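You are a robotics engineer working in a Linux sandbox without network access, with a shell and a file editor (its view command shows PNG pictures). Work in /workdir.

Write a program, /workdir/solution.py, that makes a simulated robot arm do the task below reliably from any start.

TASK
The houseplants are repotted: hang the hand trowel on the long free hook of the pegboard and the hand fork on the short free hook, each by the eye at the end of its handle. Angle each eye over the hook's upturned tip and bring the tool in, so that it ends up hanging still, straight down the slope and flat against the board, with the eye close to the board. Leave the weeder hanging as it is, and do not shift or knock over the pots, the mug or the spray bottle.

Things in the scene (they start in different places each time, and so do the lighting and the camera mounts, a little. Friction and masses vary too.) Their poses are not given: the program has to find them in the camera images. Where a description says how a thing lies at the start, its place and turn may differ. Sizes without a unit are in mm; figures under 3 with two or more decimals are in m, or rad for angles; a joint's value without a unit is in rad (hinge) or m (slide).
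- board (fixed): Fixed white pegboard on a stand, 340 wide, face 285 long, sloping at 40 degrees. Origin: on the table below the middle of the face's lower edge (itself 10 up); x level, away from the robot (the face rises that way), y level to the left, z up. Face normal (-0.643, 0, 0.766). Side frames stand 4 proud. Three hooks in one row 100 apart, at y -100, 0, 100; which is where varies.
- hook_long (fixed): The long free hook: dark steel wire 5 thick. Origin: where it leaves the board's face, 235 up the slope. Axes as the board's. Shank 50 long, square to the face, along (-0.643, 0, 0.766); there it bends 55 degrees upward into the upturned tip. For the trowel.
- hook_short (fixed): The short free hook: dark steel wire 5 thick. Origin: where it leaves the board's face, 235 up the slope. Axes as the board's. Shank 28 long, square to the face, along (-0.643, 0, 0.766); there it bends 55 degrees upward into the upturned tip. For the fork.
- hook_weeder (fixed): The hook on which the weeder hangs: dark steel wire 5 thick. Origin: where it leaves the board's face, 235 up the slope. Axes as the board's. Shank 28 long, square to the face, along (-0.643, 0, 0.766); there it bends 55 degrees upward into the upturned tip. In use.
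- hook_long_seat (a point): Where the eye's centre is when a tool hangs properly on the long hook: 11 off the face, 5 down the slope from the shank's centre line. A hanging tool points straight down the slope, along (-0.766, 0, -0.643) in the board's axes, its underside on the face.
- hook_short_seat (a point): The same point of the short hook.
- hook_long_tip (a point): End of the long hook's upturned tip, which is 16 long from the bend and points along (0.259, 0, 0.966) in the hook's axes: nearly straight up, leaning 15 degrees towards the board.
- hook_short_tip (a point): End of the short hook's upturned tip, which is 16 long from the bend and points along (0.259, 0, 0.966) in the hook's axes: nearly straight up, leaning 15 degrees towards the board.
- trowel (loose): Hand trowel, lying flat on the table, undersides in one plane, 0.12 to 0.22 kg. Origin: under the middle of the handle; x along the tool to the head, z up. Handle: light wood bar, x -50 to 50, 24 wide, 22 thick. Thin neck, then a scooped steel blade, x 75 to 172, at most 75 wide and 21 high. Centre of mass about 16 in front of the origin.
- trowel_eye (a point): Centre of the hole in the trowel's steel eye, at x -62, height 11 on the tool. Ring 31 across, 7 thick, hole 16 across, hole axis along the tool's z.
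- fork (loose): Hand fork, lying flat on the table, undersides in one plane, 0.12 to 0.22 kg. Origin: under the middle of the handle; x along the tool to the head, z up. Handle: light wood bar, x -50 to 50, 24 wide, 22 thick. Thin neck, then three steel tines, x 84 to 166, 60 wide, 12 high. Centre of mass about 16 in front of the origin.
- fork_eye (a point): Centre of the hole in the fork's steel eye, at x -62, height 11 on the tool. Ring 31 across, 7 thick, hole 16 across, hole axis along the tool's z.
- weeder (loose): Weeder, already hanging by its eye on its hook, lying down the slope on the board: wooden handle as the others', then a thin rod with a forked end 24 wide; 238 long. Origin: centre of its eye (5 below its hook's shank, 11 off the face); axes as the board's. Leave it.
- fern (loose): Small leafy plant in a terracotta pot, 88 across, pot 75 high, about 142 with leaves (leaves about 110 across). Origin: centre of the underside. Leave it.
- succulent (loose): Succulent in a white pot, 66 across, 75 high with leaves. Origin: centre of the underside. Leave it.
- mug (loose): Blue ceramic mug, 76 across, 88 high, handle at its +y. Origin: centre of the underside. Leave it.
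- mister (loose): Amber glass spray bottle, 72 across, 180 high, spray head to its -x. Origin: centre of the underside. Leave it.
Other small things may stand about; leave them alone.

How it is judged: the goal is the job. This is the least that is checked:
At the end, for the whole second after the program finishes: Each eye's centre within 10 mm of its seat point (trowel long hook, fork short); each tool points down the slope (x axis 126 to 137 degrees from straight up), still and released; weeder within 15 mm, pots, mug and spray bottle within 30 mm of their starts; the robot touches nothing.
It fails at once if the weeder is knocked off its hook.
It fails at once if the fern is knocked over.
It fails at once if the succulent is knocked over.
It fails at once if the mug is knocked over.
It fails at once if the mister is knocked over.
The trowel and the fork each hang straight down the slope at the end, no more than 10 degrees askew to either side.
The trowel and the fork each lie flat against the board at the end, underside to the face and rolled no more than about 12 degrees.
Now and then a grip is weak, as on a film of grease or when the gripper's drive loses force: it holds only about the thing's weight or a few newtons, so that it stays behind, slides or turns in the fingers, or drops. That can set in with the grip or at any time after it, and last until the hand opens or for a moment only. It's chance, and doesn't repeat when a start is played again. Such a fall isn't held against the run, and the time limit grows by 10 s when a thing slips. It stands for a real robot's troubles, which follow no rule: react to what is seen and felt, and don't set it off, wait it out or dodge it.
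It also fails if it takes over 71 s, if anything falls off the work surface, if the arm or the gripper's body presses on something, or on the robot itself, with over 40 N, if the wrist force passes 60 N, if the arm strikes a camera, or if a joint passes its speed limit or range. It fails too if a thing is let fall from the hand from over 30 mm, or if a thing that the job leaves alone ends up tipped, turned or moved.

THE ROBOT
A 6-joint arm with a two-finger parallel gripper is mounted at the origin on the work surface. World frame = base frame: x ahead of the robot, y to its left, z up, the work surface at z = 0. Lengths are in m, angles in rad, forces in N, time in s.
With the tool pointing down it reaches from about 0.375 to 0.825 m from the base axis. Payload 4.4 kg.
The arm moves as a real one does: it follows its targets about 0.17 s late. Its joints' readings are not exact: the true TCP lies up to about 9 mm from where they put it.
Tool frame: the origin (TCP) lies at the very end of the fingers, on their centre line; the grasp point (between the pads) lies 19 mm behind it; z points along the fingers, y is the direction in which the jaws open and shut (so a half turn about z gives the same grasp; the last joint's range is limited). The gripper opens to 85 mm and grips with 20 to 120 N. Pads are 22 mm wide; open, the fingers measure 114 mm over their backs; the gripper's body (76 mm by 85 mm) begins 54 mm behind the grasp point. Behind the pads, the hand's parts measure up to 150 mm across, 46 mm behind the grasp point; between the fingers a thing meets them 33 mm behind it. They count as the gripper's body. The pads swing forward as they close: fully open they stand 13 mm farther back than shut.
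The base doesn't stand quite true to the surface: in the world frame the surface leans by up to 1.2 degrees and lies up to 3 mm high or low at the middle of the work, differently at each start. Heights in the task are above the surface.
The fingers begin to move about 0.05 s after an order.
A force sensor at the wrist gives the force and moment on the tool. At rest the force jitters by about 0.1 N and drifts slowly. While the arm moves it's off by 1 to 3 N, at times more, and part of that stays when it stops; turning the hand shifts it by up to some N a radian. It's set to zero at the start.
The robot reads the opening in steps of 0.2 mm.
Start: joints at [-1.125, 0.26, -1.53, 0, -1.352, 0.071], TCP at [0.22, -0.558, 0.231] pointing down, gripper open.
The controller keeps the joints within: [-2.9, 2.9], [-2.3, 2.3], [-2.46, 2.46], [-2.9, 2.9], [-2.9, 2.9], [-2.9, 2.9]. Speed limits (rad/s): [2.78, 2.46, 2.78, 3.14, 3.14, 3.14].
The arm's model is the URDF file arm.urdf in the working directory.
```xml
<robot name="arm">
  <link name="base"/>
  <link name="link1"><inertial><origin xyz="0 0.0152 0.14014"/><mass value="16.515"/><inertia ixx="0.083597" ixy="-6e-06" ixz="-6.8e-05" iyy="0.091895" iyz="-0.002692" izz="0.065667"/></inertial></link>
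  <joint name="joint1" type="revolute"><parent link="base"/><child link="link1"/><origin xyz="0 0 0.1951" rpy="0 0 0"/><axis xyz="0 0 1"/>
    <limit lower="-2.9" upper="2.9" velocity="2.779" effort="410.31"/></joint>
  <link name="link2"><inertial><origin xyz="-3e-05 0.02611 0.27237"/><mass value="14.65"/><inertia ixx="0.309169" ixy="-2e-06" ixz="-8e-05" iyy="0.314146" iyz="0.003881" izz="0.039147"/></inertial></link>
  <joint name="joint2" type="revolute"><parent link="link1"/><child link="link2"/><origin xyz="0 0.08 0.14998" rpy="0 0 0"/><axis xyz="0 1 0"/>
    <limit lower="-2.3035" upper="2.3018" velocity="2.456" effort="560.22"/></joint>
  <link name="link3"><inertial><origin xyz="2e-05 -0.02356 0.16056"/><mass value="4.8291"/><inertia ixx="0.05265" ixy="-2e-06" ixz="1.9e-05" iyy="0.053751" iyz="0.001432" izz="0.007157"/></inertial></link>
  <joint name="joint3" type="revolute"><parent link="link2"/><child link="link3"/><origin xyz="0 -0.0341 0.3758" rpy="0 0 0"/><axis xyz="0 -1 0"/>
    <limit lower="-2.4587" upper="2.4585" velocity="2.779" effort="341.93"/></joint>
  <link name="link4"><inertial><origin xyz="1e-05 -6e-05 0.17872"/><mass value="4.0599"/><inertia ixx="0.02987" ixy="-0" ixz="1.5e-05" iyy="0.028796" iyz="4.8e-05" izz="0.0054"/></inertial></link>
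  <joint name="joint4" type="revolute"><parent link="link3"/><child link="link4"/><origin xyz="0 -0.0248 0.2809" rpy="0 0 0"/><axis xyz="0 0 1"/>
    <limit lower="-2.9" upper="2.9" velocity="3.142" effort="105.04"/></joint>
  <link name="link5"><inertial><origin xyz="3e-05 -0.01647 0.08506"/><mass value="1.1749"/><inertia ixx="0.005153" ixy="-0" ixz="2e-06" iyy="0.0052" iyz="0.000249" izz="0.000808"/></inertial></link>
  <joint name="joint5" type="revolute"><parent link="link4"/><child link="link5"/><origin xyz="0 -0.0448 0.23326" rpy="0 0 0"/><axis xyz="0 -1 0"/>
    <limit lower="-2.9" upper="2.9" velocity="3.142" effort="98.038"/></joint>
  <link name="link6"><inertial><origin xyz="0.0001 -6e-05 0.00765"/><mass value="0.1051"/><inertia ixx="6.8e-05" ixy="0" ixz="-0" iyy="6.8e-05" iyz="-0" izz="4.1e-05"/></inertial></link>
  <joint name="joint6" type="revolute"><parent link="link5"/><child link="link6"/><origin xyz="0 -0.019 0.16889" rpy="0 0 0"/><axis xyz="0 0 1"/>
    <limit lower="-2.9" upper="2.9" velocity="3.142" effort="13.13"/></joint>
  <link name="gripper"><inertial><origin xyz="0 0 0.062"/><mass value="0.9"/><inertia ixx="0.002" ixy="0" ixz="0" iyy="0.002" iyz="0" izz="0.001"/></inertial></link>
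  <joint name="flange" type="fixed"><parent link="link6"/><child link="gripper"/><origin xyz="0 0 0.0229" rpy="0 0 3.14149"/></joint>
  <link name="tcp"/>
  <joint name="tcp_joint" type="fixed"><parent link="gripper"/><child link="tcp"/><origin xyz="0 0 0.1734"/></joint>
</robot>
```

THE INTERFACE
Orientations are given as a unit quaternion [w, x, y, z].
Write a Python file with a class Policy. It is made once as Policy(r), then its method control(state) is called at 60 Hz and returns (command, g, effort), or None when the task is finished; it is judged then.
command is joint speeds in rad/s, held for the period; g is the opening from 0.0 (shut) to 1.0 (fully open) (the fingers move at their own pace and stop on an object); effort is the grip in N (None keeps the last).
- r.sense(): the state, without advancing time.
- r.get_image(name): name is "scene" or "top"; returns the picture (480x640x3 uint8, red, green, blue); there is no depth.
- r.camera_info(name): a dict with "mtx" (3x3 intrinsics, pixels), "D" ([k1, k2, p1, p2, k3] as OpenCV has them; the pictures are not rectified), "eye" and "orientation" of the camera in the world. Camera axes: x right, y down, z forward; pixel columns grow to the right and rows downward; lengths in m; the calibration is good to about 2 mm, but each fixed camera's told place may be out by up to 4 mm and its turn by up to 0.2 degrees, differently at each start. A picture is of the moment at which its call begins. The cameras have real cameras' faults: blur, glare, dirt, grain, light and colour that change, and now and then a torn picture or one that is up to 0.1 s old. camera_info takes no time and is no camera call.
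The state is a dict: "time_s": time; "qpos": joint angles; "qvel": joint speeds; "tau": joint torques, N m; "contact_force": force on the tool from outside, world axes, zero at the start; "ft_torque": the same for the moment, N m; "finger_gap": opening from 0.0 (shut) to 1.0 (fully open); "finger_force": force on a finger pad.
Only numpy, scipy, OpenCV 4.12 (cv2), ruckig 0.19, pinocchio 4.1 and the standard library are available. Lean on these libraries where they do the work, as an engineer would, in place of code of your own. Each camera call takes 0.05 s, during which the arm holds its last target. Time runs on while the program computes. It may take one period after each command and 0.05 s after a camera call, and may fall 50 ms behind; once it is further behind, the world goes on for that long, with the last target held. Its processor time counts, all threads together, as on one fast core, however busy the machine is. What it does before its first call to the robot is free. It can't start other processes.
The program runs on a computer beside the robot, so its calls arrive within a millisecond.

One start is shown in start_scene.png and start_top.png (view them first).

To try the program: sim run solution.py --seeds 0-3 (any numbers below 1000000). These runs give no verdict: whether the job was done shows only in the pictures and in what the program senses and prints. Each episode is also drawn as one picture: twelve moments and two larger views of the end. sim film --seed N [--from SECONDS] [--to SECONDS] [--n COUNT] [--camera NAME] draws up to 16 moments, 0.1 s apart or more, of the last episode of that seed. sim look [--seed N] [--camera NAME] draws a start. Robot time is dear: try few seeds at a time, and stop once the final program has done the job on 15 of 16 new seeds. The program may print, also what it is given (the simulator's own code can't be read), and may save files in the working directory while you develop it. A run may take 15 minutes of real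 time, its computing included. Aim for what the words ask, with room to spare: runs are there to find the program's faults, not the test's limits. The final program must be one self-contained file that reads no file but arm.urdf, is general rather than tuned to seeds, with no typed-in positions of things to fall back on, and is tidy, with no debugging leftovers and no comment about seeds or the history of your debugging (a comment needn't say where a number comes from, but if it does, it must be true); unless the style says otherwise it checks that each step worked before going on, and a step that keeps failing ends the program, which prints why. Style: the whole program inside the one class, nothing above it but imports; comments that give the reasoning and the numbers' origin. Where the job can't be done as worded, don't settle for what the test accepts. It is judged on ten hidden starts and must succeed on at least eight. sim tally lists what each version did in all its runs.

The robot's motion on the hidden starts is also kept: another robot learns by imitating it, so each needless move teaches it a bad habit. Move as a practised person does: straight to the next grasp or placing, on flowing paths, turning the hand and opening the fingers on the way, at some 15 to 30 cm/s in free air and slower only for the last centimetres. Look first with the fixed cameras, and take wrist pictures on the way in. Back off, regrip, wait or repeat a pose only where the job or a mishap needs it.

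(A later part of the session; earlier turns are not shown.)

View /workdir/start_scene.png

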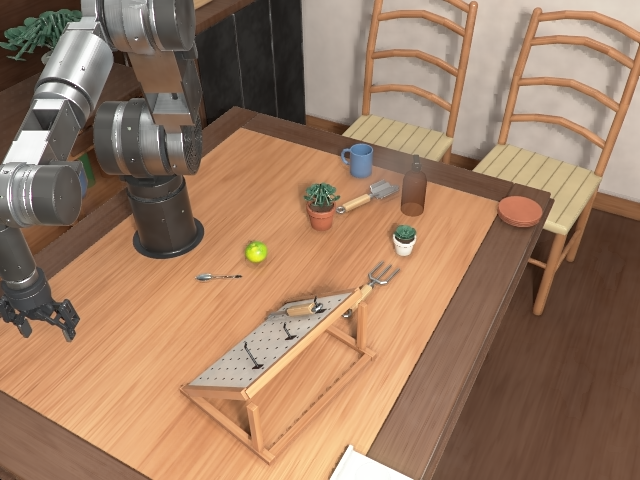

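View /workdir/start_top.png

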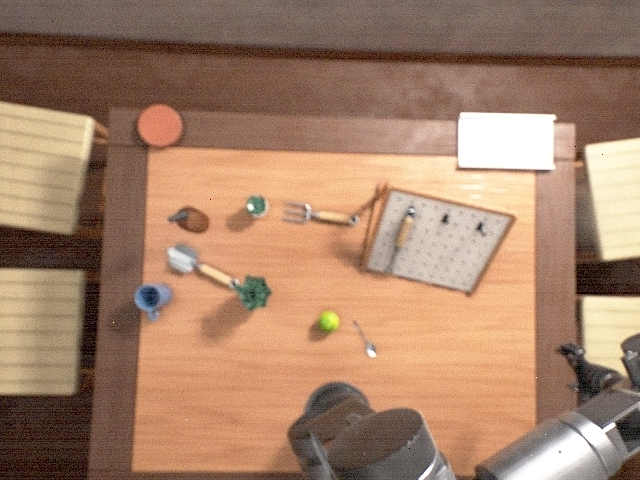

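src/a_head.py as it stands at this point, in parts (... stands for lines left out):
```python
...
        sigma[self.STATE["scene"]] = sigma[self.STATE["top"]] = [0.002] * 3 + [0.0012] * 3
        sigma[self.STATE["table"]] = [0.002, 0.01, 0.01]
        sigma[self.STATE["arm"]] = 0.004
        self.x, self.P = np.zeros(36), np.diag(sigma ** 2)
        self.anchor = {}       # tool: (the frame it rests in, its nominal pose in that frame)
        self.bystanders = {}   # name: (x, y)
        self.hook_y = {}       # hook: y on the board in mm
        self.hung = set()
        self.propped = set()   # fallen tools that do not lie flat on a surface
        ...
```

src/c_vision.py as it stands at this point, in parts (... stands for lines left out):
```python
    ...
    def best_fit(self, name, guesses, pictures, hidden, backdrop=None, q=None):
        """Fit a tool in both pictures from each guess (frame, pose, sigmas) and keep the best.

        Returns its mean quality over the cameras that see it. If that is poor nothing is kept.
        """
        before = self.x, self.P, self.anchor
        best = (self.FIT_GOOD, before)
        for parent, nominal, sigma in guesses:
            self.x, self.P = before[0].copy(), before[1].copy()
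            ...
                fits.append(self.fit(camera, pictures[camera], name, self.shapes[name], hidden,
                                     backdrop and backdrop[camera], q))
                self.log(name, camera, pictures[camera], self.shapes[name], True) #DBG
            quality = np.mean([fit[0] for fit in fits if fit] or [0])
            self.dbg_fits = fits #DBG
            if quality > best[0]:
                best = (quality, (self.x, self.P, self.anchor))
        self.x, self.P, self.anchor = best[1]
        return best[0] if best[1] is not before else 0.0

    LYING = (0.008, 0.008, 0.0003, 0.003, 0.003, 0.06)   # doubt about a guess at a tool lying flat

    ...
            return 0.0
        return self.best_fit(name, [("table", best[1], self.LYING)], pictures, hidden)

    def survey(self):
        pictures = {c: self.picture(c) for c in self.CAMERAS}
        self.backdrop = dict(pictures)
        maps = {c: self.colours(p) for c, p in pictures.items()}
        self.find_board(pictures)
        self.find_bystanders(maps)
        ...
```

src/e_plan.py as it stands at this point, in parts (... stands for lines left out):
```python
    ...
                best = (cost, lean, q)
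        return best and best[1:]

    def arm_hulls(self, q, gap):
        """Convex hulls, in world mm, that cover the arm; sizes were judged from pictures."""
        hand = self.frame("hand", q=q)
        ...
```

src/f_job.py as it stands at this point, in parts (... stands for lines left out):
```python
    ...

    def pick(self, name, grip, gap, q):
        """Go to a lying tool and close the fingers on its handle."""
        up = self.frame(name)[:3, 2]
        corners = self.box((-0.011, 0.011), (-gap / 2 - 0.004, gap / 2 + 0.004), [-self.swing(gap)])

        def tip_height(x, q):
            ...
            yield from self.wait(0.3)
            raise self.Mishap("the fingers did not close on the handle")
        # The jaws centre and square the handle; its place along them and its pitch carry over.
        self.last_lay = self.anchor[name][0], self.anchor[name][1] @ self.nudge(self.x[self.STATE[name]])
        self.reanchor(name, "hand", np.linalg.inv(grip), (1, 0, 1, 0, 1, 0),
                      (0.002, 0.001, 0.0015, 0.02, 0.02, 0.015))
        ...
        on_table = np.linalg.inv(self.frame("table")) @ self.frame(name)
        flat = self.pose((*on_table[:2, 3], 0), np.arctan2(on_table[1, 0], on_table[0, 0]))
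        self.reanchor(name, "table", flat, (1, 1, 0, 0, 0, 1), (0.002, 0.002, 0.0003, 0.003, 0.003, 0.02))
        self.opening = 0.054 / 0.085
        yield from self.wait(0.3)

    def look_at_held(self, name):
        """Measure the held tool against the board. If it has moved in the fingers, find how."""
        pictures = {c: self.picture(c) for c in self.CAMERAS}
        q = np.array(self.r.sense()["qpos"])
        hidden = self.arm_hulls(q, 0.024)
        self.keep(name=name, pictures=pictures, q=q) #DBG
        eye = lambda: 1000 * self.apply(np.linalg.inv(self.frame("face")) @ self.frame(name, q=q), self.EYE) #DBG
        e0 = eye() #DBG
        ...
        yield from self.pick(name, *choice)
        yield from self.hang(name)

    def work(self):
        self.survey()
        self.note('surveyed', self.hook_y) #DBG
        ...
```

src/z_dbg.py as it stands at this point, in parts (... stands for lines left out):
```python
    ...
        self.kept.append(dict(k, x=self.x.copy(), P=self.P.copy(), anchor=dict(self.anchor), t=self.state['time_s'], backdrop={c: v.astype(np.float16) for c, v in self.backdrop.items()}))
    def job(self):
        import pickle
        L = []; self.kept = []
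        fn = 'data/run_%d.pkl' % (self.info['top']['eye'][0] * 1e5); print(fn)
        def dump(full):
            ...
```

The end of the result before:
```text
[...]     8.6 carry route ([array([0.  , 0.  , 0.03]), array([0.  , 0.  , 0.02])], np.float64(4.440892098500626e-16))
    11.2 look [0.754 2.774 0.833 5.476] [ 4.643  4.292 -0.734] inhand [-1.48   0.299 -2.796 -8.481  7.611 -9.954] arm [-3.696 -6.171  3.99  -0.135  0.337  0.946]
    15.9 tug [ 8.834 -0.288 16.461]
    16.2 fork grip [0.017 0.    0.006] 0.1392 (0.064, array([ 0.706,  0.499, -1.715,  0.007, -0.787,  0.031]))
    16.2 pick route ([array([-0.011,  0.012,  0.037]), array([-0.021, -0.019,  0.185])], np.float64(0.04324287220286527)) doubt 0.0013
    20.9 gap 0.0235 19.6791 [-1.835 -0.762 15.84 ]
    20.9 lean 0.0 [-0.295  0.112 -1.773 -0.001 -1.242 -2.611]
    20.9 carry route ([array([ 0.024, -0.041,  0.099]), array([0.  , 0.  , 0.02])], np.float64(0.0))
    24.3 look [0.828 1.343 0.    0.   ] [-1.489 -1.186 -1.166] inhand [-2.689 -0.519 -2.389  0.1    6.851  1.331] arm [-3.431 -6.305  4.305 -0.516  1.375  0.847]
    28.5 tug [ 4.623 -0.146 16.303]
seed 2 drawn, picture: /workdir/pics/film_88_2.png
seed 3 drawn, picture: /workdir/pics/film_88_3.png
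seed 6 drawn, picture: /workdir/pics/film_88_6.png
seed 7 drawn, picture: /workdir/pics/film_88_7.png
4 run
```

View /workdir/pics/film_88_6.png

View /workdir/pics/film_88_7.png

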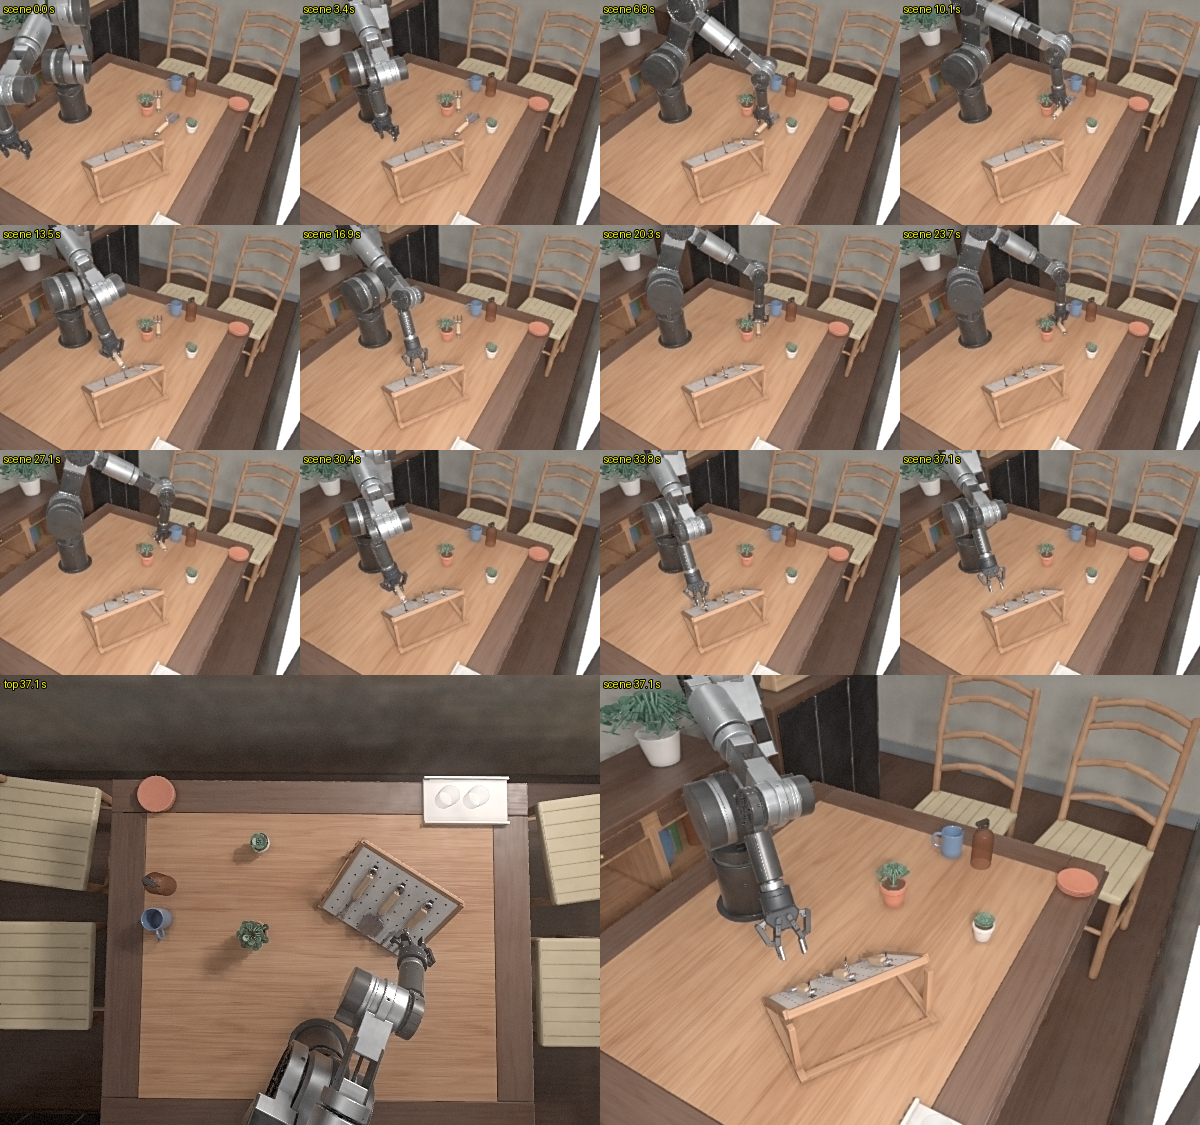

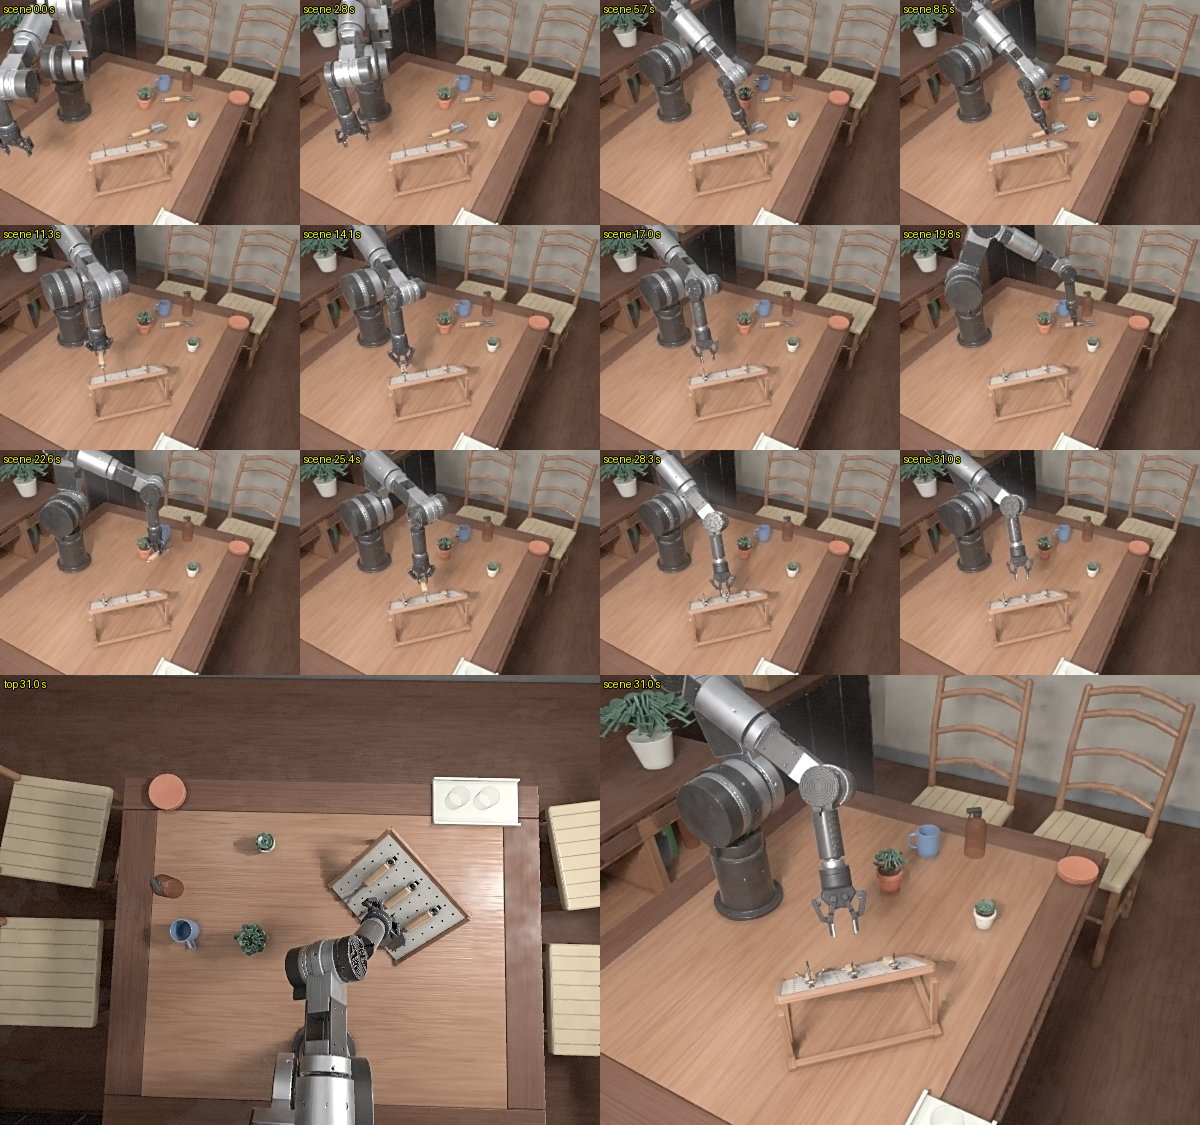

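```bash
cd /workdir; python3 - <<'E'
s=open('src/a_head.py').read()
s=s.replace('''        self.x, self.P = np.zeros(36), np.diag(sigma ** 2)
''','''        self.x, self.P = np.zeros(36), np.diag(sigma ** 2)
        # The offsets that the filter finds on average: this arm stands some 8 mm higher than it reads.
        self.x[self.STATE["arm"]] = (-0.0017, -0.006, 0.0045, 0, 0, 0)
''')
open('src/a_head.py','w').write(s)
s=open('src/c_vision.py').read()
s=s.replace("        self.backdrop = dict(pictures)\n","        self.backdrop = self.bare = pictures\n")
s=s.replace("Returns its mean quality over the cameras that see it. If that is poor nothing is kept.","Returns its quality in the better picture. If that is poor nothing is kept.")
s=s.replace("best = (self.FIT_GOOD, before)","best = (0.0, 0.0, before)")
s=s.replace('''            quality = np.mean([fit[0] for fit in fits if fit] or [0])
''','''            quality = [fit[0] for fit in fits if fit] or [0]
''').replace('''            if quality > best[0]:
                best = (quality, (self.x, self.P, self.anchor))
        self.x, self.P, self.anchor = best[1]
        return best[0] if best[1] is not before else 0.0
''','''            if max(quality) > self.FIT_GOOD and np.mean(quality) > best[0]:
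                best = (np.mean(quality), max(quality), (self.x, self.P, self.anchor))
        self.x, self.P, self.anchor = best[2]
        self.dbg_mean = best[0] #DBG
        return best[1]
''')
s=s.replace("    def survey(self):",'''    def resting_poses(self, places):
        """Poses in the table's frame of a tool whose ends rest on the table or the board.

        places: rows of x and y of the handle's middle, and yaw.
        """
        to_board = np.linalg.inv(self.frame("board")) @ self.frame("table")

        def ground(xy):
            x, y, _ = self.apply(to_board, np.c_[xy, np.zeros(len(xy))]).T
            return np.where((x > -0.012) & (x < 0.22) & (abs(y) < 0.18), 0.01 + x * np.tan(self.SLOPE), 0)

        xy, yaw, pitch = places[:, :2], places[:, 2], np.zeros(len(places))
        ahead, aside = np.c_[np.cos(yaw), np.sin(yaw)], np.c_[-np.sin(yaw), np.cos(yaw)]
        for _ in range(3):
            run = ahead * np.cos(pitch)[:, None]
            butt, head = ground(xy - 0.05 * run), ground(xy + 0.16 * run)
            pitch = np.arctan2(butt - head, 0.21 * np.cos(pitch))
        rise = ground(xy + 0.13 * run + 0.025 * aside) - ground(xy + 0.13 * run - 0.025 * aside)
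        roll = np.arctan(np.clip(rise / 0.05, -0.85, 0.85) * np.cos(pitch))
        poses = np.tile(np.eye(4), (len(places), 1, 1))
        poses[:, :3, :3] = Rotation.from_euler("ZYX", np.c_[yaw, pitch, roll]).as_matrix()
        poses[:, :3, 3] = np.c_[xy, butt - 0.05 * np.sin(pitch)]
        return poses

    def find_fallen(self, name, pictures, arm):
        """Find a dropped tool where the pictures have changed, be it on the table or the board."""
        change = {}
        for c, picture in pictures.items():
            d = picture - self.backdrop[c]
            d = np.dstack([4 * (d[..., 2] - d[..., 0]), 2 * d[..., 1]])
            clear = np.float32(~self.cover(c, arm, (0, 0, *d.shape[1::-1]), 3))[..., None]
            around = cv2.blur(d * clear, (41, 41)) / (cv2.blur(clear, (41, 41))[..., None] + 1e-3)
            change[c] = np.minimum(np.linalg.norm((cv2.blur(d, (3, 3)) - around) * clear, axis=2), 1)

        def changed(poses, points):
            world = (self.frame("table") @ poses)[:, :3] @ np.c_[points, np.ones(len(points))].T
            return sum(self.sample(c, change[c], world.transpose(0, 2, 1)).mean(1) for c in change)

        body = self.tool_balls(name)[:, :3]
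        beside = np.array([(x, s * y, 11) for s in (-1, 1) for x, y in (
            (-95, 10), (-62, 30), (-25, 27), (15, 27), (55, 27), (100, 54), (145, 54), (190, 15))]) / 1000
        cells = self.table_grid(0.008, 0).reshape(-1, 3) * (1, 1, 0)
        lit = changed(self.resting_poses(cells), body[3:6]) + changed(self.resting_poses(cells + (0, 0, np.pi / 2)), body[3:6])
        cells = cells[np.argsort(-lit)[:600]]
        poses = self.resting_poses(np.vstack([cells + (0, 0, a) for a in np.radians(np.arange(0, 360, 7.5))]))
        scores = changed(poses, body) - changed(poses, beside)
        guesses = []
        for _ in range(3):
            best = poses[scores.argmax()]
            guesses.append(("table", best, (0.008, 0.008, 0.008, 0.15, 0.1, 0.1)))
            scores[np.abs(poses - best).max((1, 2), where=np.arange(4) == 0, initial=0) < 0.3] = -1
        hidden = arm + self.scenery()[1:]
        if self.best_fit(name, guesses, pictures, hidden, self.backdrop) < 0.55:
            return False
        found = np.linalg.inv(self.frame("table")) @ self.frame(name)
        self.note('fallen', found[:3, 3], pin.rpy.matrixToRpy(found[:3, :3]), self.dbg_mean) #DBG
        if abs(found[2, 3]) > 0.009 or found[2, 2] < 0.98 or abs(found[2, 0]) > 0.07:
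            self.propped.add(name)
            return True
        flat = self.pose((*found[:2, 3], 0), np.arctan2(found[1, 0], found[0, 0]))
        guesses = [("table", flat, self.LYING), ("table", flat @ self.pose((0, 0, 0.022), roll=np.pi), self.LYING)]
        for g in guesses: #DBG
            keep = self.x, self.P, self.anchor; self.best_fit(name, [g], pictures, hidden, self.backdrop); self.note('  side', self.dbg_mean); self.x, self.P, self.anchor = keep #DBG
        self.best_fit(name, guesses, pictures, hidden, self.backdrop)
        return True

    def find_hanging(self, name, pictures, arm):
        """If a tool hangs on its hook: its eye's distance from the seat and its angle, else None."""
        before = self.x, self.P, self.anchor
        seat = self.seat_pose(name)
        for turns in ((0,), (-0.2, 0.2, -0.4, 0.4)):
            guesses = [("face", seat @ self.pose(self.EYE, turn) @ self.pose(-self.EYE), self.HANGING)
                       for turn in turns]
            if self.best_fit(name, guesses, pictures, arm, self.bare) > 0.55:
                tool = np.linalg.inv(self.frame("face") @ seat) @ self.frame(name)
                off = np.linalg.norm(self.apply(tool, self.EYE) - self.EYE)
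                self.note('hanging', name, self.apply(tool, self.EYE) - self.EYE, np.degrees(pin.rpy.matrixToRpy(tool[:3, :3])), np.array([f or (0, 0) for f in self.dbg_fits]).ravel()) #DBG
                if off < 0.011:
                    return off, abs(np.arctan2(tool[1, 0], tool[0, 0]))
            self.x, self.P, self.anchor = before
        return None

    def survey(self):''')
open('src/c_vision.py','w').write(s)

s=open('src/e_plan.py').read()
s=s.replace("    def arm_hulls(",'''    def choose_views(self, point):
        """Joint readings, one to either side, at which the arm hides little around a point."""
        around = (point * (1, 1, 0) + np.vstack([self.drum(r, [0.02]) for r in (0.08, 0.16, 0.24)]))[None]
        bearing, views = np.arctan2(point[1], point[0]), []
        for side in (-1, 1):
            options = []
            for turn in np.clip(bearing + side * np.array((0.4, 0.6, 0.8, 1.0)), -1.2, 1.2):
                hand = self.pose(yaw=turn) @ self.pose((0.48, 0, 0.27), roll=np.pi)
                q = np.r_[self.reach(hand)[:5], self.target[5]]
                hulls = self.arm_hulls(q, 0.0)
                hidden = sum(weight * self.sample(c, np.float32(self.cover(c, hulls, (0, 0, 640, 480), 0)), around).mean()
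                             for c, weight in (("top", 1.0), ("scene", 0.4)))
                options.append((hidden + 0.25 * abs(q[0] - self.target[0]), q))
            views.append(min(options, key=lambda option: option[0]))
        return [q for _, q in sorted(views, key=lambda view: view[0])]

    def arm_hulls(''')
open('src/e_plan.py','w').write(s)

s=open('src/f_job.py').read()
s=s[:s.index("    def work(self):")]+'''    def look(self):
        """Pictures from both cameras, and the hulls of the arm that is in them."""
        pictures = {c: self.picture(c) for c in self.CAMERAS}
        self.state = self.r.sense()
        return pictures, self.arm_hulls(self.state["qpos"], self.gap())

    def withdraw(self):
        """Lift the open hand off a hanging tool, between straight up and along the fingers."""
        hand = self.frame("hand", q=self.target)
        yield from self.glide(self.pose((0, 0, 0.06) - 0.03 * hand[:3, 2]) @ hand, 0.2)
        yield from self.settle()

    def relocate(self, name):
        """Find a tool that is not where it should be, moving the arm out of the way if need be."""
        point = self.frame(name)[:3, 3]
        del self.anchor[name]
        self.hung.discard(name)
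        self.propped.discard(name)
        self.opening = self.RELEASE_GAP / 0.085
        yield from self.wait(0.3)
        for view in [None] + self.choose_views(point):
            if view is not None:
                hand = self.frame("hand")
                yield from self.travel(self.route(view, self.hand_balls(self.RELEASE_GAP), [(0, 0, 1), -hand[:3, 2]],
                                                  [(0, 0, 1)], (0.06 if hand[2, 3] < 0.22 else 0.0, 0.0)))
                yield from self.settle()
            pictures, arm = self.look()
            self.keep(name=name, pictures=pictures, q=self.state['qpos'], lost=True) #DBG
            seat = self.frame("face") @ self.seat_pose(name)
            if np.linalg.norm(point - seat[:3, 3]) < 0.12 and self.find_hanging(name, pictures, arm):
                self.hung.add(name)
                return
            if view is None:   # the hand is in the way of a search, but it may have stayed behind
                before = self.x, self.P, self.anchor
                stayed = [(*self.last_lay, self.LYING)]
                if (np.linalg.norm(point - (self.frame(stayed[0][0]) @ stayed[0][1])[:3, 3]) < 0.06
                        and self.best_fit(name, stayed, pictures, arm + self.scenery()) > 0.65):
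                    self.note('stayed', self.x[self.STATE[name]]) #DBG
                    return
                self.x, self.P, self.anchor = before
            elif self.find_fallen(name, pictures, arm):
                for other in set(self.anchor) - {name} - self.hung:   # it may have been struck
                    if self.best_fit(other, [(*self.resting(other), self.LYING)], pictures,
                                     arm + self.scenery() + self.hulls_of(name)) < 0.55:
                        self.find_on_table(other, pictures, self.colours(pictures["top"]),
                                           arm + self.scenery() + self.hulls_of(name))
                return
        raise self.Failure(f"the {name} is not to be found")

    def resting(self, name):
        parent, nominal = self.anchor[name]
        return parent, nominal @ self.nudge(self.x[self.STATE[name]])

    def recover(self, name):
        """After a mishap, get the tool lying at a known place and the hand empty."""
        yield from self.brake()
        if self.held() and self.gap() > 0.012:
            try:
                yield from self.lay_down(name)
            except self.Mishap:
                yield from self.brake()
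                if self.gap() > 0.012:
                    raise self.Failure(f"the {name} cannot be laid down") from None
        yield from self.relocate(name)

    def straighten(self, name):
        """Regrip a tool that hangs askew, turn it about its eye and seat it again."""
        choice = self.choose_grip(name, self.frame(name), True)
        if choice is None:
            raise self.Failure(f"the {name} hangs askew and cannot be gripped")
        yield from self.pick(name, *choice)
        self.hung.discard(name)
        level = self.frame("face") @ self.threading(name, self.travel_to_seat(name))
        yield from self.glide(self.pose(0.002 * level[:3, 0]) @ level @ self.hand_on(name), 0.02)
        if not (yield from self.seat(name)):
            raise self.Failure(f"the {name} does not catch on its hook")

    def faulty(self):
        """A tool that the pictures show not to hang well, and whether it is on its hook."""
        pictures, arm = self.look()
        self.keep(pictures=pictures, q=self.state['qpos'], final=True) #DBG
        for name in self.HOOK_OF:
            found = self.find_hanging(name, pictures, arm)
            if found is None or found[1] > np.radians(6):
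                return name, found is not None
        return None, True

    def work(self):
        self.survey()
        self.note('surveyed', self.hook_y) #DBG
        setbacks = 0
        while True:
            name = next((name for name in self.HOOK_OF if name not in self.hung), None)
            try:
                if name is not None:
                    if self.frame(name)[2, 2] < 0:
                        raise self.Failure(f"the {name} has landed upside down")
                    yield from self.put_up(name)
                    continue
                yield from self.withdraw()
                name, on_hook = self.faulty()
                if name is None:
                    print("Both tools hang on their hooks.")
                    return
                if not on_hook:
                    raise self.Mishap("it is not seen on its hook")
                setbacks += 1
                yield from self.straighten(name)
            except self.Mishap as reason:
                setbacks += 1
                print(f"{name} at {self.state['time_s']:.1f} s: {reason}")
                if setbacks <= 4:
                    yield from self.recover(name)
            if setbacks > 4:
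                raise self.Failure(f"too many setbacks, the last with the {name}")

'''
s=s.replace('self.last_lay = self.anchor[name][0], self.anchor[name][1] @ self.nudge(self.x[self.STATE[name]])','self.last_lay = self.resting(name)')
s=s.replace('''        self.opening = 0.054 / 0.085
''','''        self.opening, self.last_lay = 0.054 / 0.085, ("table", flat)
''')
s=s.replace('''        up = self.frame(name)[:3, 2]
''','''        up, self.last_lay = self.frame(name)[:3, 2], self.resting(name)
''').replace("        self.last_lay = self.resting(name)\n","")
s=s.replace('''        pictures = {c: self.picture(c) for c in self.CAMERAS}
        q = np.array(self.r.sense()["qpos"])
        hidden = self.arm_hulls(q, 0.024)
''','''        pictures, hidden = self.look()
        q = self.state["qpos"]
''')
open('src/f_job.py','w').write(s)
s=open('src/z_dbg.py').read()
s=s.replace("                yield c\n","""                if n and self.effort > 50 and self.state['finger_force'] < 40 and not weak and len(L) > 20 and L[-12]['finger_force'] > 50:
                    weak = True; self.note('WEAK force', self.state['finger_force'], self.gap())
                yield c
""").replace("L = []; self.kept = []","L = []; self.kept = []; weak = False")
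open('src/z_dbg.py','w').write(s)
E
cat > dev/go.sh <<'E'
#!/bin/bash
cd /workdir; cat src/[a-z]_*.py > dev/dbg.py; sim run dev/dbg.py --seeds $1 > dev/last.log; cat dev/last.log >> dev/all.log; grep -vE "route|surveyed|printed|lean|drawn" dev/last.log | sed 's/(forces smoothed.*limit)//' | cut -c1-190
E
dev/go.sh 8-19
```

```text
seed 8: ran (47.86 s, 5.24 s of it while the program computed)
  peaks : {'wrist_N': 22.14, 'joint_speed': 0.44}
    data/run_45649.pkl
    0.0 trowel grip [-0.035  0.     0.008] 0.2756 (0.064, array([ 0.254,  0.178, -2.13 ,  0.328, -0.679,  2.101]))
    7.7 touch -0.0016 [-0.001  0.006  0.001]
    8.3 gap 0.0235 19.7487 [1.549 0.97  8.282]
    trowel at 8.9 s: it slipped out of the fingers
    11.9 fallen [0.495 0.184 0.004] [0.082 0.03  1.092] 0.7473
    11.9   side 0.8782
    11.9   side 0.7265
    11.9 trowel grip [-0.035  0.     0.008] 0.2756 (0.064, array([ 0.248,  0.175, -2.137,  0.326, -0.681,  2.098]))
    16.4 gap 0.0235 20.7721 [-1.136 -1.264 11.061]
    20.1 look [0.934 1.64  0.    0.   ] [3.953 3.429 2.127] inhand [ 3.187  0.211 -0.186  4.541 -5.849 -2.101] arm [-4.517 -7.543  4.738 -1.57  -0.964  0.144]
    23.9 tug [ 4.459  0.056 15.312]
    24.2 fork grip [0.016 0.    0.004] 0.0 (0.064, array([ 0.968,  0.379, -1.889,  0.008, -0.887,  0.011]))
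    28.7 gap 0.0235 20.2639 [ 1.279  2.499 15.181]
    29.3 WEAK force 28.0566 0.0231
    fork at 29.6 s: it slipped out of the fingers
    32.3 fallen [ 0.316  0.38  -0.001] [ 0.013 -0.008 -2.169] 0.9093
    32.3   side 0.9046
    32.3   side 0.6159
    32.3 fork grip [0.009 0.    0.004] 0.0 (0.064, array([ 0.964,  0.266, -2.035,  0.008, -0.855, -0.015]))
    36.5 gap 0.0235 20.0772 [ 2.403  0.715 10.259]
    40.6 look [0.902 2.568 0.527 0.932] [-3.639  0.57  -3.353] inhand [ -2.991   0.148  -0.941  -2.053 -10.846  -3.747] arm [-3.672 -7.072  4.5   -0.228 -0.727  0.541]
    44.5 tug [ 2.777 -0.092 16.07 ]
    46.2 hanging trowel [-0.  0. -0.] [ 0.487 -0.177 -1.065] [0.836 0.308 0.865 0.383]
    46.2 hanging fork [-0.001 -0.    -0.001] [ 0.518 -0.181 -0.705] [0.842 0.434 0.787 4.435]
    Both tools hang on their hooks.
seed 9: stopped at 56.21 s: the program stopped with an error, or used up its computing time (56.21 s, 8.91 s of it while the program computed)
  peaks : {'wrist_N': 56.72, 'joint_speed': 0.49}
    Traceback (most recent call last):
      File "/workdir/dev/dbg.py", line 82, in control
        return next(self.steps, None)
      File "/workdir/dev/dbg.py", line 1535, in job
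        dump(True)
        ~~~~^^^^^^
      File "/workdir/dev/dbg.py", line 1518, in dump
        pickle.dump(dict(L=L if full else L[-150:], kept=self.kept if full else [], x=self.x, info=self.info, hook_y=self.hook_y, by=self.bystanders), open(fn, 'wb'))
        ~~~~~~~~~~~^^^^^^^^^^^^^^^^^^^^^^^^^^^^^^^^^^^^^^^^^^^^^^^^^^^^^^^^^^^^^^^^^^^^^^^^^^^^^^^^^^^^^^^^^^^^^^^^^^^^^^^^^^^^^^^^^^^^^^^^^^^^^^^^^^^^^^^^^^^^^^^^^^^
    OSError: [Errno 27] File too large
    data/run_44365.pkl
    0.0 trowel grip [0.023 0.    0.006] 0.1392 (0.064, array([ 0.776,  0.664, -1.498, -0.155, -1.01 , -1.453]))
    9.5 touch -0.0058 [ 0.001  0.013 -0.001]
    10.1 gap 0.0235 20.9765 [-0.449  0.143  2.093]
    13.8 look [0.671 1.264 0.546 4.245] [ 4.068 -2.733 -2.147] inhand [  0.663  -0.08   -1.526  -4.862 -19.634  -9.424] arm [  0.005 -10.273   5.572   0.73   -0.813   0.573]
    17.8 tug [ 6.291  0.024 14.637]
    18.1 fork grip [0.016 0.    0.004] 0.0 (0.064, array([ 0.343,  0.283, -2.02 ,  0.001, -0.867,  2.615]))
    22.3 gap 0.0235 20.3859 [0.992 0.585 7.508]
    26.4 look [0.6   1.638 0.295 0.713] [ 2.753  0.617 -0.077] inhand [ 0.565  0.243 -1.428  0.613 -8.901 -4.599] arm [-0.549 -9.925  4.688  0.425 -1.822  0.796]
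    30.4 tug [ 5.625  0.154 15.661]
    32.3 hanging trowel [ 0.008 -0.007 -0.002] [0.655 0.176 0.234] [0.531 9.696 0.719 7.356]
    32.3 hanging fork [ 0.003 -0.012 -0.   ] [ 0.193  0.783 -0.07 ] [ 0.729 13.524  0.629  4.587]
    32.3 hanging fork [ 0.004 -0.017 -0.   ] [0.693 0.812 7.053] [0.266 3.473 0.711 3.585]
    fork at 32.3 s: it is not seen on its hook
    33.7 hanging fork [ 0.007 -0.012 -0.002] [ 0.165 -0.366  2.323] [ 0.677 11.486  0.695  8.616]
    33.7 hanging fork [ 0.003 -0.017  0.   ] [0.454 0.909 7.243] [0.256 2.609 0.721 2.545]
    36.6 hanging fork [ 0.009 -0.015 -0.002] [ 0.836 -0.096  3.237] [ 0.68  15.407  0.686  7.95 ]
    36.6 hanging fork [-0.001 -0.009 -0.001] [ 0.159  0.812 -1.694] [0.456 7.028 0.698 2.884]
    38.5 hanging trowel [ 0.009 -0.013 -0.002] [ 1.104 -0.188  2.122] [ 0.624 18.682  0.74  13.575]
    38.5 hanging trowel [-0.006 -0.006 -0.001] [-0.092  0.311 -4.993] [0.202 5.575 0.574 2.284]
    38.5 hanging fork [ 0.009 -0.015 -0.002] [ 0.317 -0.499  3.459] [ 0.678 16.302  0.684  9.392]
    38.5 hanging fork [ 0.001 -0.014 -0.001] [0.768 0.303 3.243] [0.485 6.185 0.701 2.294]
    fork at 38.5 s: it is not seen on its hook
    40.5 hanging fork [ 0.009 -0.015 -0.002] [ 0.52  -0.389  3.425] [ 0.707 15.227  0.67   7.032]
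    40.5 hanging fork [-0.001 -0.015  0.   ] [0.463 0.652 3.4  ] [0.486 6.928 0.697 2.016]
    42.6 hanging fork [ 0.01  -0.013 -0.002] [ 0.483 -0.261  2.798] [ 0.66  13.496  0.698  9.534]
    42.6 hanging fork [ 0.    -0.013  0.   ] [0.517 0.579 2.789] [0.463 5.607 0.7   2.738]
    46.8 hanging fork [ 0.01  -0.014 -0.003] [ 0.651 -0.601  3.228] [ 0.696 16.57   0.703 12.509]
    46.8 hanging fork [ 0.    -0.014 -0.001] [0.472 0.329 3.857] [ 0.417 10.722  0.698  1.551]
    46.8 fallen [ 0.486 -0.298  0.108] [0.183 0.578 2.93 ] 0.6541
    46.8 fork grip [0.036 0.    0.008] 0.2756 (0.064, array([-0.403, -0.022, -2.21 , -0.203, -0.664,  0.023]))
    52.1 gap 0.048 20.6575 [-13.712  43.614  33.872]
    fork at 52.5 s: the fingers did not close on the handle
    53.2 hanging fork [ 0.004 -0.013  0.   ] [0.571 0.924 0.215] [ 0.775 12.13   0.686  2.249]
    53.2 hanging fork [ 0.003 -0.02   0.002] [ 0.452  1.38  11.006] [0.263 2.327 0.745 2.689]
    54.5 MISHAP the hand bumped into something 0.044
seed 10: ran (32.74 s, 2.51 s of it while the program computed)
  peaks : {'wrist_N': 28.33, 'joint_speed': 0.59}
    data/run_47156.pkl
    0.0 trowel grip [-0.029  0.     0.004] 0.0 (0.064, array([ 0.795,  0.703, -1.402,  0.023, -1.052,  0.399]))
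    9.2 touch -0.0023 [-0.001  0.017  0.011]
    9.8 gap 0.0236 20.5596 [-0.279  0.435 -0.687]
    14.3 look [0.873 3.608 0.958 4.109] [ 2.779 -3.979  1.429] inhand [  3.801  -0.273   1.395  -4.985 -23.492   7.55 ] arm [ 0.381 -8.237  6.216  0.598  0.114 -0.446]
    18.2 tug [ 0.557 -0.563 16.296]
    18.4 fork grip [0.017 0.    0.006] 0.1392 (0.064, array([ 0.356,  0.24 , -2.09 , -0.166, -0.808, -1.728]))
    22.1 gap 0.0235 20.999 [1.926 0.208 6.885]
    25.6 look [0.808 7.262 0.88  6.327] [ 2.045 -0.727 -1.198] inhand [ 0.114  0.171 -2.53  13.908  8.329  3.021] arm [ 0.97  -6.829  5.589 -1.081  0.743 -0.549]
    29.4 tug [ 2.207  0.234 15.624]
    31.1 hanging trowel [-0.003 -0.002 -0.001] [ 0.633 -0.206 -2.554] [0.835 3.054 0.69  2.351]
    31.1 hanging fork [-0.002 -0.001 -0.   ] [ 0.053  0.871 -1.339] [0.526 0.714 0.79  2.511]
    Both tools hang on their hooks.
seed 11: ran (46.0 s, 3.35 s of it while the program computed)
  peaks : {'wrist_N': 56.89, 'joint_speed': 0.45}
    data/run_41484.pkl
    0.0 trowel grip [-0.035  0.     0.008] 0.2756 (0.064, array([ 0.627,  0.56 , -1.673, -0.081, -1.19 , -0.221]))
    8.3 touch -0.0051 [-0.    -0.002 -0.004]
    8.9 gap 0.0235 19.6851 [1.264 1.344 5.801]
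    12.7 look [0.77  1.399 0.335 0.354] [-1.826  3.294 -2.374] inhand [  0.744   0.261   0.269  -1.99  -17.838  -1.224] arm [-4.254 -9.959  6.265 -1.768 -1.224 -0.166]
    15.7 WEAK force 27.9162 0.0231
    16.7 tug [ 5.43   0.23  15.135]
    17.0 fork grip [-0.01   0.     0.004] 0.0 (0.064, array([ 0.843,  0.537, -1.686, -0.004, -0.937,  1.36 ]))
    22.1 gap 0.0235 19.6814 [0.848 0.838 5.919]
    26.2 look [0.714 3.837 0.    0.   ] [ 1.465  2.628 -2.006] inhand [ -0.363   0.516  -2.234  -5.018 -22.054  -9.193] arm [-5.217 -9.815  4.826 -1.055 -2.678  0.353]
    26.7 caught -0.01 [-0.2    0.95   3.718]
    27.7 look [0.776 2.813 0.    0.   ] [ 4.535 -0.02  -0.733] inhand [  3.489   0.584  -1.004  -6.241 -85.566  -5.822] arm [-5.304 -9.644  4.383 -1.174 -3.047  0.209]
    28.2 caught -0.0094 [ 0.244 -0.22   3.181]
    fork at 28.8 s: the eye did not go over the hook
    33.4 stayed [-0.002 -0.001 -0.    -0.     0.    -0.001]
    33.4 fork grip [0.016 0.    0.004] 0.0 (0.064, array([ 0.048,  0.634, -1.534, -0.005, -0.983,  0.573]))
    35.8 gap 0.0235 19.8574 [1.127 0.278 2.407]
    38.4 look [0.693 5.438 0.397 0.937] [-0.056  2.205 -1.306] inhand [ -1.731   1.224   0.487  -0.409 -19.518   4.894] arm [-5.161 -9.059  2.399 -1.789 -3.665 -0.141]
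    42.5 tug [ 5.8   -0.403 16.678]
    43.9 hanging trowel [ 0.001 -0.005 -0.001] [ 0.389 -0.124  0.457] [0.239 7.13  0.493 7.874]
    43.9 hanging fork [ 0.007 -0.003 -0.   ] [-0.208  0.666 -0.978] [0.702 4.052 0.779 2.537]
    Both tools hang on their hooks.
seed 12: ran (31.95 s, 2.17 s of it while the program computed)
  peaks : {'wrist_N': 25.82, 'joint_speed': 0.5}
    data/run_41949.pkl
    0.0 trowel grip [-0.035  0.     0.008] 0.2756 (0.064, array([ 0.879,  0.35 , -2.019, -0.409, -0.804, -1.368]))
    8.0 touch 0.0005 [-0.001 -0.008 -0.009]
    8.6 gap 0.0235 20.4042 [1.099 1.288 7.22 ]
    12.0 look [0.873 2.66  0.    0.   ] [ 0.347 -2.824 -0.332] inhand [  0.31   -0.335   0.184   1.471 -12.643  -2.831] arm [ 0.177 -5.49   4.884  2.278  0.226  0.386]
    15.9 tug [ 5.71   0.065 15.093]
    16.2 fork grip [0.016 0.    0.004] 0.0 (0.064, array([ 0.887,  0.506, -1.726, -0.018, -0.922, -2.57 ]))
    20.7 gap 0.0235 20.9234 [-0.485  1.126 12.044]
    24.7 look [0.889 4.208 0.714 1.806] [ 1.465 -0.302 -1.584] inhand [ -0.445   0.118  -2.145  -5.33  -17.587   1.036] arm [ 0.338 -4.953  4.404  2.253 -0.652  0.391]
    28.7 tug [ 5.591  0.079 15.671]
    30.4 hanging trowel [ 0.003 -0.    -0.001] [ 0.662 -0.127 -2.315] [ 0.81   3.003  0.812 10.585]
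    30.4 hanging fork [ 0.004 -0.003 -0.001] [-0.263  0.122 -0.103] [0.873 1.792 0.876 2.481]
    Both tools hang on their hooks.
seed 13: ran (30.74 s, 2.33 s of it while the program computed)
  peaks : {'wrist_N': 14.64, 'joint_speed': 0.41}
    data/run_46727.pkl
    0.0 trowel grip [0.017 0.    0.006] 0.1392 (0.064, array([ 0.533,  0.36 , -1.893,  0.178, -0.842,  1.956]))
    8.1 touch -0.0011 [-0.001  0.007  0.006]
    8.7 gap 0.0235 20.1575 [1.642 0.316 7.672]
    12.1 look [0.824 2.369 0.593 1.045] [-1.753 -2.575 -3.447] inhand [ -4.915  -0.202  -0.629  -6.797 -13.018 -16.137] arm [ 0.699 -6.351  5.359  1.775 -0.271  1.034]
    16.5 tug [ 7.914 -0.134 16.598]
    16.8 fork grip [0.017 0.    0.006] 0.1392 (0.064, array([ 0.278,  0.664, -1.498, -0.109, -1.095, -0.759]))
    20.1 gap 0.0233 20.2568 [1.33  0.188 6.069]
    23.4 look [0.639 1.608 0.86  1.142] [-0.332  0.818 -1.201] inhand [ 0.167  0.192 -1.509  3.303 -9.28  -7.298] arm [ 0.383 -6.095  5.384  1.935  0.024  1.527]
    27.3 tug [ 4.13   0.33  16.181]
    29.2 hanging trowel [ 0.001 -0.002 -0.001] [-0.194 -0.323 -0.816] [0.761 0.832 0.76  4.412]
    29.2 hanging fork [ 0.003 -0.003 -0.001] [-0.38  -0.43  -0.125] [0.814 1.309 0.778 5.519]
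    Both tools hang on their hooks.
seed 14: stopped at 12.87 s: the force at the wrist passed 60 N (12.87 s, 1.79 s of it while the program computed)
  peaks : {'wrist_N': 66.66, 'joint_speed': 0.26}
    data/run_43643.pkl
    0.0 trowel fetch grip [0.016 0.    0.004] 0.0 (0.064, array([ 0.832,  0.616, -1.553, -0.01 , -0.977, -0.01 ]))
    9.2 touch -0.003 [ 0.001 -0.009 -0.003]
    9.8 gap 0.0235 20.0041 [0.054 1.062 0.12 ]
seed 15: stopped at 24.91 s: the force at the wrist passed 60 N (24.91 s, 1.99 s of it while the program computed)
  peaks : {'wrist_N': 60.16, 'joint_speed': 0.25}
    data/run_41863.pkl
    0.0 trowel grip [0.017 0.    0.006] 0.1392 (0.064, array([ 0.775,  0.605, -1.538,  0.132, -1.09 ,  0.767]))
    9.3 touch -0.0057 [-0.002 -0.003  0.02 ]
    9.9 gap 0.0235 20.2991 [0.468 0.695 0.487]
    14.1 look [0.922 1.161 0.731 3.004] [ 1.119  0.245 -1.745] inhand [  2.126   0.037  -0.753  -3.852 -13.825 -11.011] arm [-1.779 -9.954  6.553 -0.177 -0.408  0.802]
    18.0 tug [ 2.907  0.305 15.356]
    18.3 fork grip [0.017 0.    0.006] 0.1392 (0.064, array([ 0.063,  0.462, -1.779,  0.116, -1.028,  0.558]))
    21.7 gap 0.0235 21.5883 [-2.548 -0.04  21.526]
    fork at 22.4 s: the hand bumped into something
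seed 16: ran (31.94 s, 2.34 s of it while the program computed)
  peaks : {'wrist_N': 14.69, 'joint_speed': 0.26}
    data/run_43193.pkl
    0.0 trowel grip [0.036 0.    0.006] 0.1392 (0.064, array([ 0.443,  0.664, -1.488, -0.052, -1.135, -0.286]))
    8.0 touch -0.0002 [ 0.    -0.001 -0.004]
    8.6 gap 0.0235 20.8671 [1.56  0.852 0.721]
    11.7 look [0.904 1.406 0.721 5.068] [ 3.465  0.008 -1.613] inhand [  3.42    0.295  -0.61   10.703 -35.482  -8.089] arm [-2.043 -6.752  4.276 -1.609  0.26   0.792]
    15.7 tug [ 6.378  0.063 14.793]
    15.9 fork grip [0.016 0.    0.004] 0.0 (0.064, array([ 0.777,  0.541, -1.665, -0.003, -0.951,  0.707]))
    20.4 gap 0.0235 19.9639 [1.457 2.066 4.22 ]
    24.8 look [0.761 1.212 0.555 2.029] [-2.596  0.367 -0.922] inhand [ -1.302   0.145  -0.599  -8.558 -13.522   0.523] arm [-0.965 -6.929  5.008 -1.126  0.672  0.949]
    28.6 tug [ 2.42   0.391 16.109]
    30.3 hanging trowel [ 0.001 -0.002 -0.001] [ 1.023 -0.237 -0.642] [0.716 0.958 0.802 5.336]
    30.3 hanging fork [ 0.003 -0.005 -0.001] [-0.343 -0.334  0.653] [0.792 2.512 0.818 7.349]
    Both tools hang on their hooks.
seed 17: ran (40.53 s, 2.51 s of it while the program computed)
  peaks : {'wrist_N': 35.59, 'joint_speed': 0.35}
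    data/run_45041.pkl
    0.0 trowel fetch grip [-0.029  0.     0.01 ] 0.5299 (0.054, array([ 0.378,  0.884, -1.222,  0.092, -1.59 ,  0.118]))
    8.0 touch -0.001 [-0.003 -0.003  0.018]
    8.5 gap 0.0235 20.4779 [-0.763  0.187 -1.007]
    13.2 trowel grip [0.016 0.    0.004] 0.0 (0.064, array([ 1.103,  0.166, -2.147,  0.007, -0.823,  0.865]))
    16.2 gap 0.0235 20.7119 [0.058 1.286 8.446]
    20.0 look [0.804 1.403 0.817 2.576] [ 1.347 -5.252 -1.327] inhand [  0.843  -0.468  -1.639   3.437 -14.641   2.662] arm [ 1.954 -6.785  3.531  1.343 -1.517 -0.351]
    24.2 tug [ 5.309  0.648 16.719]
    24.5 fork grip [0.016 0.    0.004] 0.0 (0.064, array([ 0.825,  0.417, -1.826,  0.011, -0.893, -0.103]))
    29.2 gap 0.0235 20.2622 [-0.27   0.332  7.713]
    33.4 look [0.819 0.812 0.402 0.09 ] [ 1.484  0.587 -0.14 ] inhand [  1.876   0.061  -1.407  -1.442 -12.81   -6.514] arm [ 1.257 -6.89   3.864  1.046 -1.194  0.083]
    33.7 WEAK force 31.231 0.0231
    37.2 tug [ 1.918  0.789 16.706]
    38.9 hanging trowel [ 0.002 -0.002 -0.001] [ 1.889 -0.575  0.044] [0.867 3.707 0.866 4.2  ]
    38.9 hanging fork [-0. -0. -0.] [-0.114 -0.059 -0.372] [0.909 1.268 0.792 1.473]
    Both tools hang on their hooks.
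seed 18: ran (31.33 s, 2.73 s of it while the program computed)
  peaks : {'wrist_N': 23.67, 'joint_speed': 0.49}
    data/run_41518.pkl
    0.0 trowel grip [0.016 0.    0.004] 0.0 (0.064, array([ 0.946,  0.54 , -1.668, -0.019, -0.924,  0.087]))
    8.4 touch 0.0023 [-0.001 -0.023  0.007]
    9.0 gap 0.0235 20.1641 [0.149 0.897 6.617]
    13.2 look [0.701 2.046 0.449 6.245] [ 6.273 -2.698  0.382] inhand [  2.839   0.19   -1.447  -5.129 -10.321   2.253] arm [ 0.34  -4.424  2.733  0.114 -0.106 -0.111]
    16.9 tug [ 1.674 -2.69  17.416]
    17.1 fork grip [0.017 0.    0.006] 0.1392 (0.064, array([ 0.191,  0.511, -1.698,  0.027, -1.054,  0.147]))
    20.5 gap 0.0235 19.6615 [ 1.331 -0.759  7.288]
    23.8 look [0.684 0.634 0.852 4.209] [-2.817 -1.039 -0.285] inhand [-0.97  -0.404 -1.089  0.612 -3.483  7.855] arm [ 1.078 -4.546  2.947  1.369 -0.303 -0.588]
    27.6 tug [ 0.401  0.288 15.37 ]
    29.3 hanging trowel [ 0.003 -0.012  0.001] [-0.235  1.004  0.776] [0.638 9.384 0.546 1.234]
    29.3 hanging trowel [ 0.002 -0.011  0.   ] [-0.17   0.825 -0.184] [0.335 0.498 0.561 4.83 ]
    29.3 hanging fork [ 0.005 -0.006 -0.   ] [0.202 0.626 0.791] [0.59  5.007 0.713 2.995]
    Both tools hang on their hooks.
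seed 19: ran (31.62 s, 2.17 s of it while the program computed)
  peaks : {'wrist_N': 12.61, 'joint_speed': 0.29}
    data/run_43420.pkl
    0.0 trowel grip [-0.016  0.     0.008] 0.2756 (0.064, array([ 0.312,  0.607, -1.581, -0.007, -1.231, -0.057]))
    7.8 touch -0.0039 [ 0.001 -0.008  0.012]
    8.4 gap 0.0235 20.6809 [1.259 1.235 3.109]
    11.3 look [0.699 0.379 0.886 1.644] [ 1.258  0.093 -0.718] inhand [  3.329   0.008  -0.576   2.086 -10.178  -2.946] arm [-1.717 -9.061  6.17  -0.482 -0.541  0.279]
    15.4 tug [ 6.114  0.014 15.617]
    15.7 fork grip [-0.009  0.     0.008] 0.2756 (0.064, array([ 0.65 ,  0.579, -1.623,  0.056, -1.218,  0.147]))
    20.2 gap 0.0235 20.5747 [ 0.354 -0.25   7.967]
    24.5 look [0.641 0.947 0.876 3.474] [-0.712 -1.035 -1.379] inhand [-1.556 -0.42  -1.135 12.281  6.116 -2.179] arm [-0.833 -8.479  5.462  0.156 -0.737  0.522]
    28.4 tug [ 4.801  0.025 15.646]
    30.1 hanging trowel [ 0.001 -0.001 -0.001] [-0.06  -0.141 -0.064] [0.888 0.574 0.589 1.082]
    30.1 hanging fork [-0.004 -0.001 -0.   ] [0.148 1.008 0.321] [0.499 0.848 0.765 3.245]
    Both tools hang on their hooks.
12 run
```

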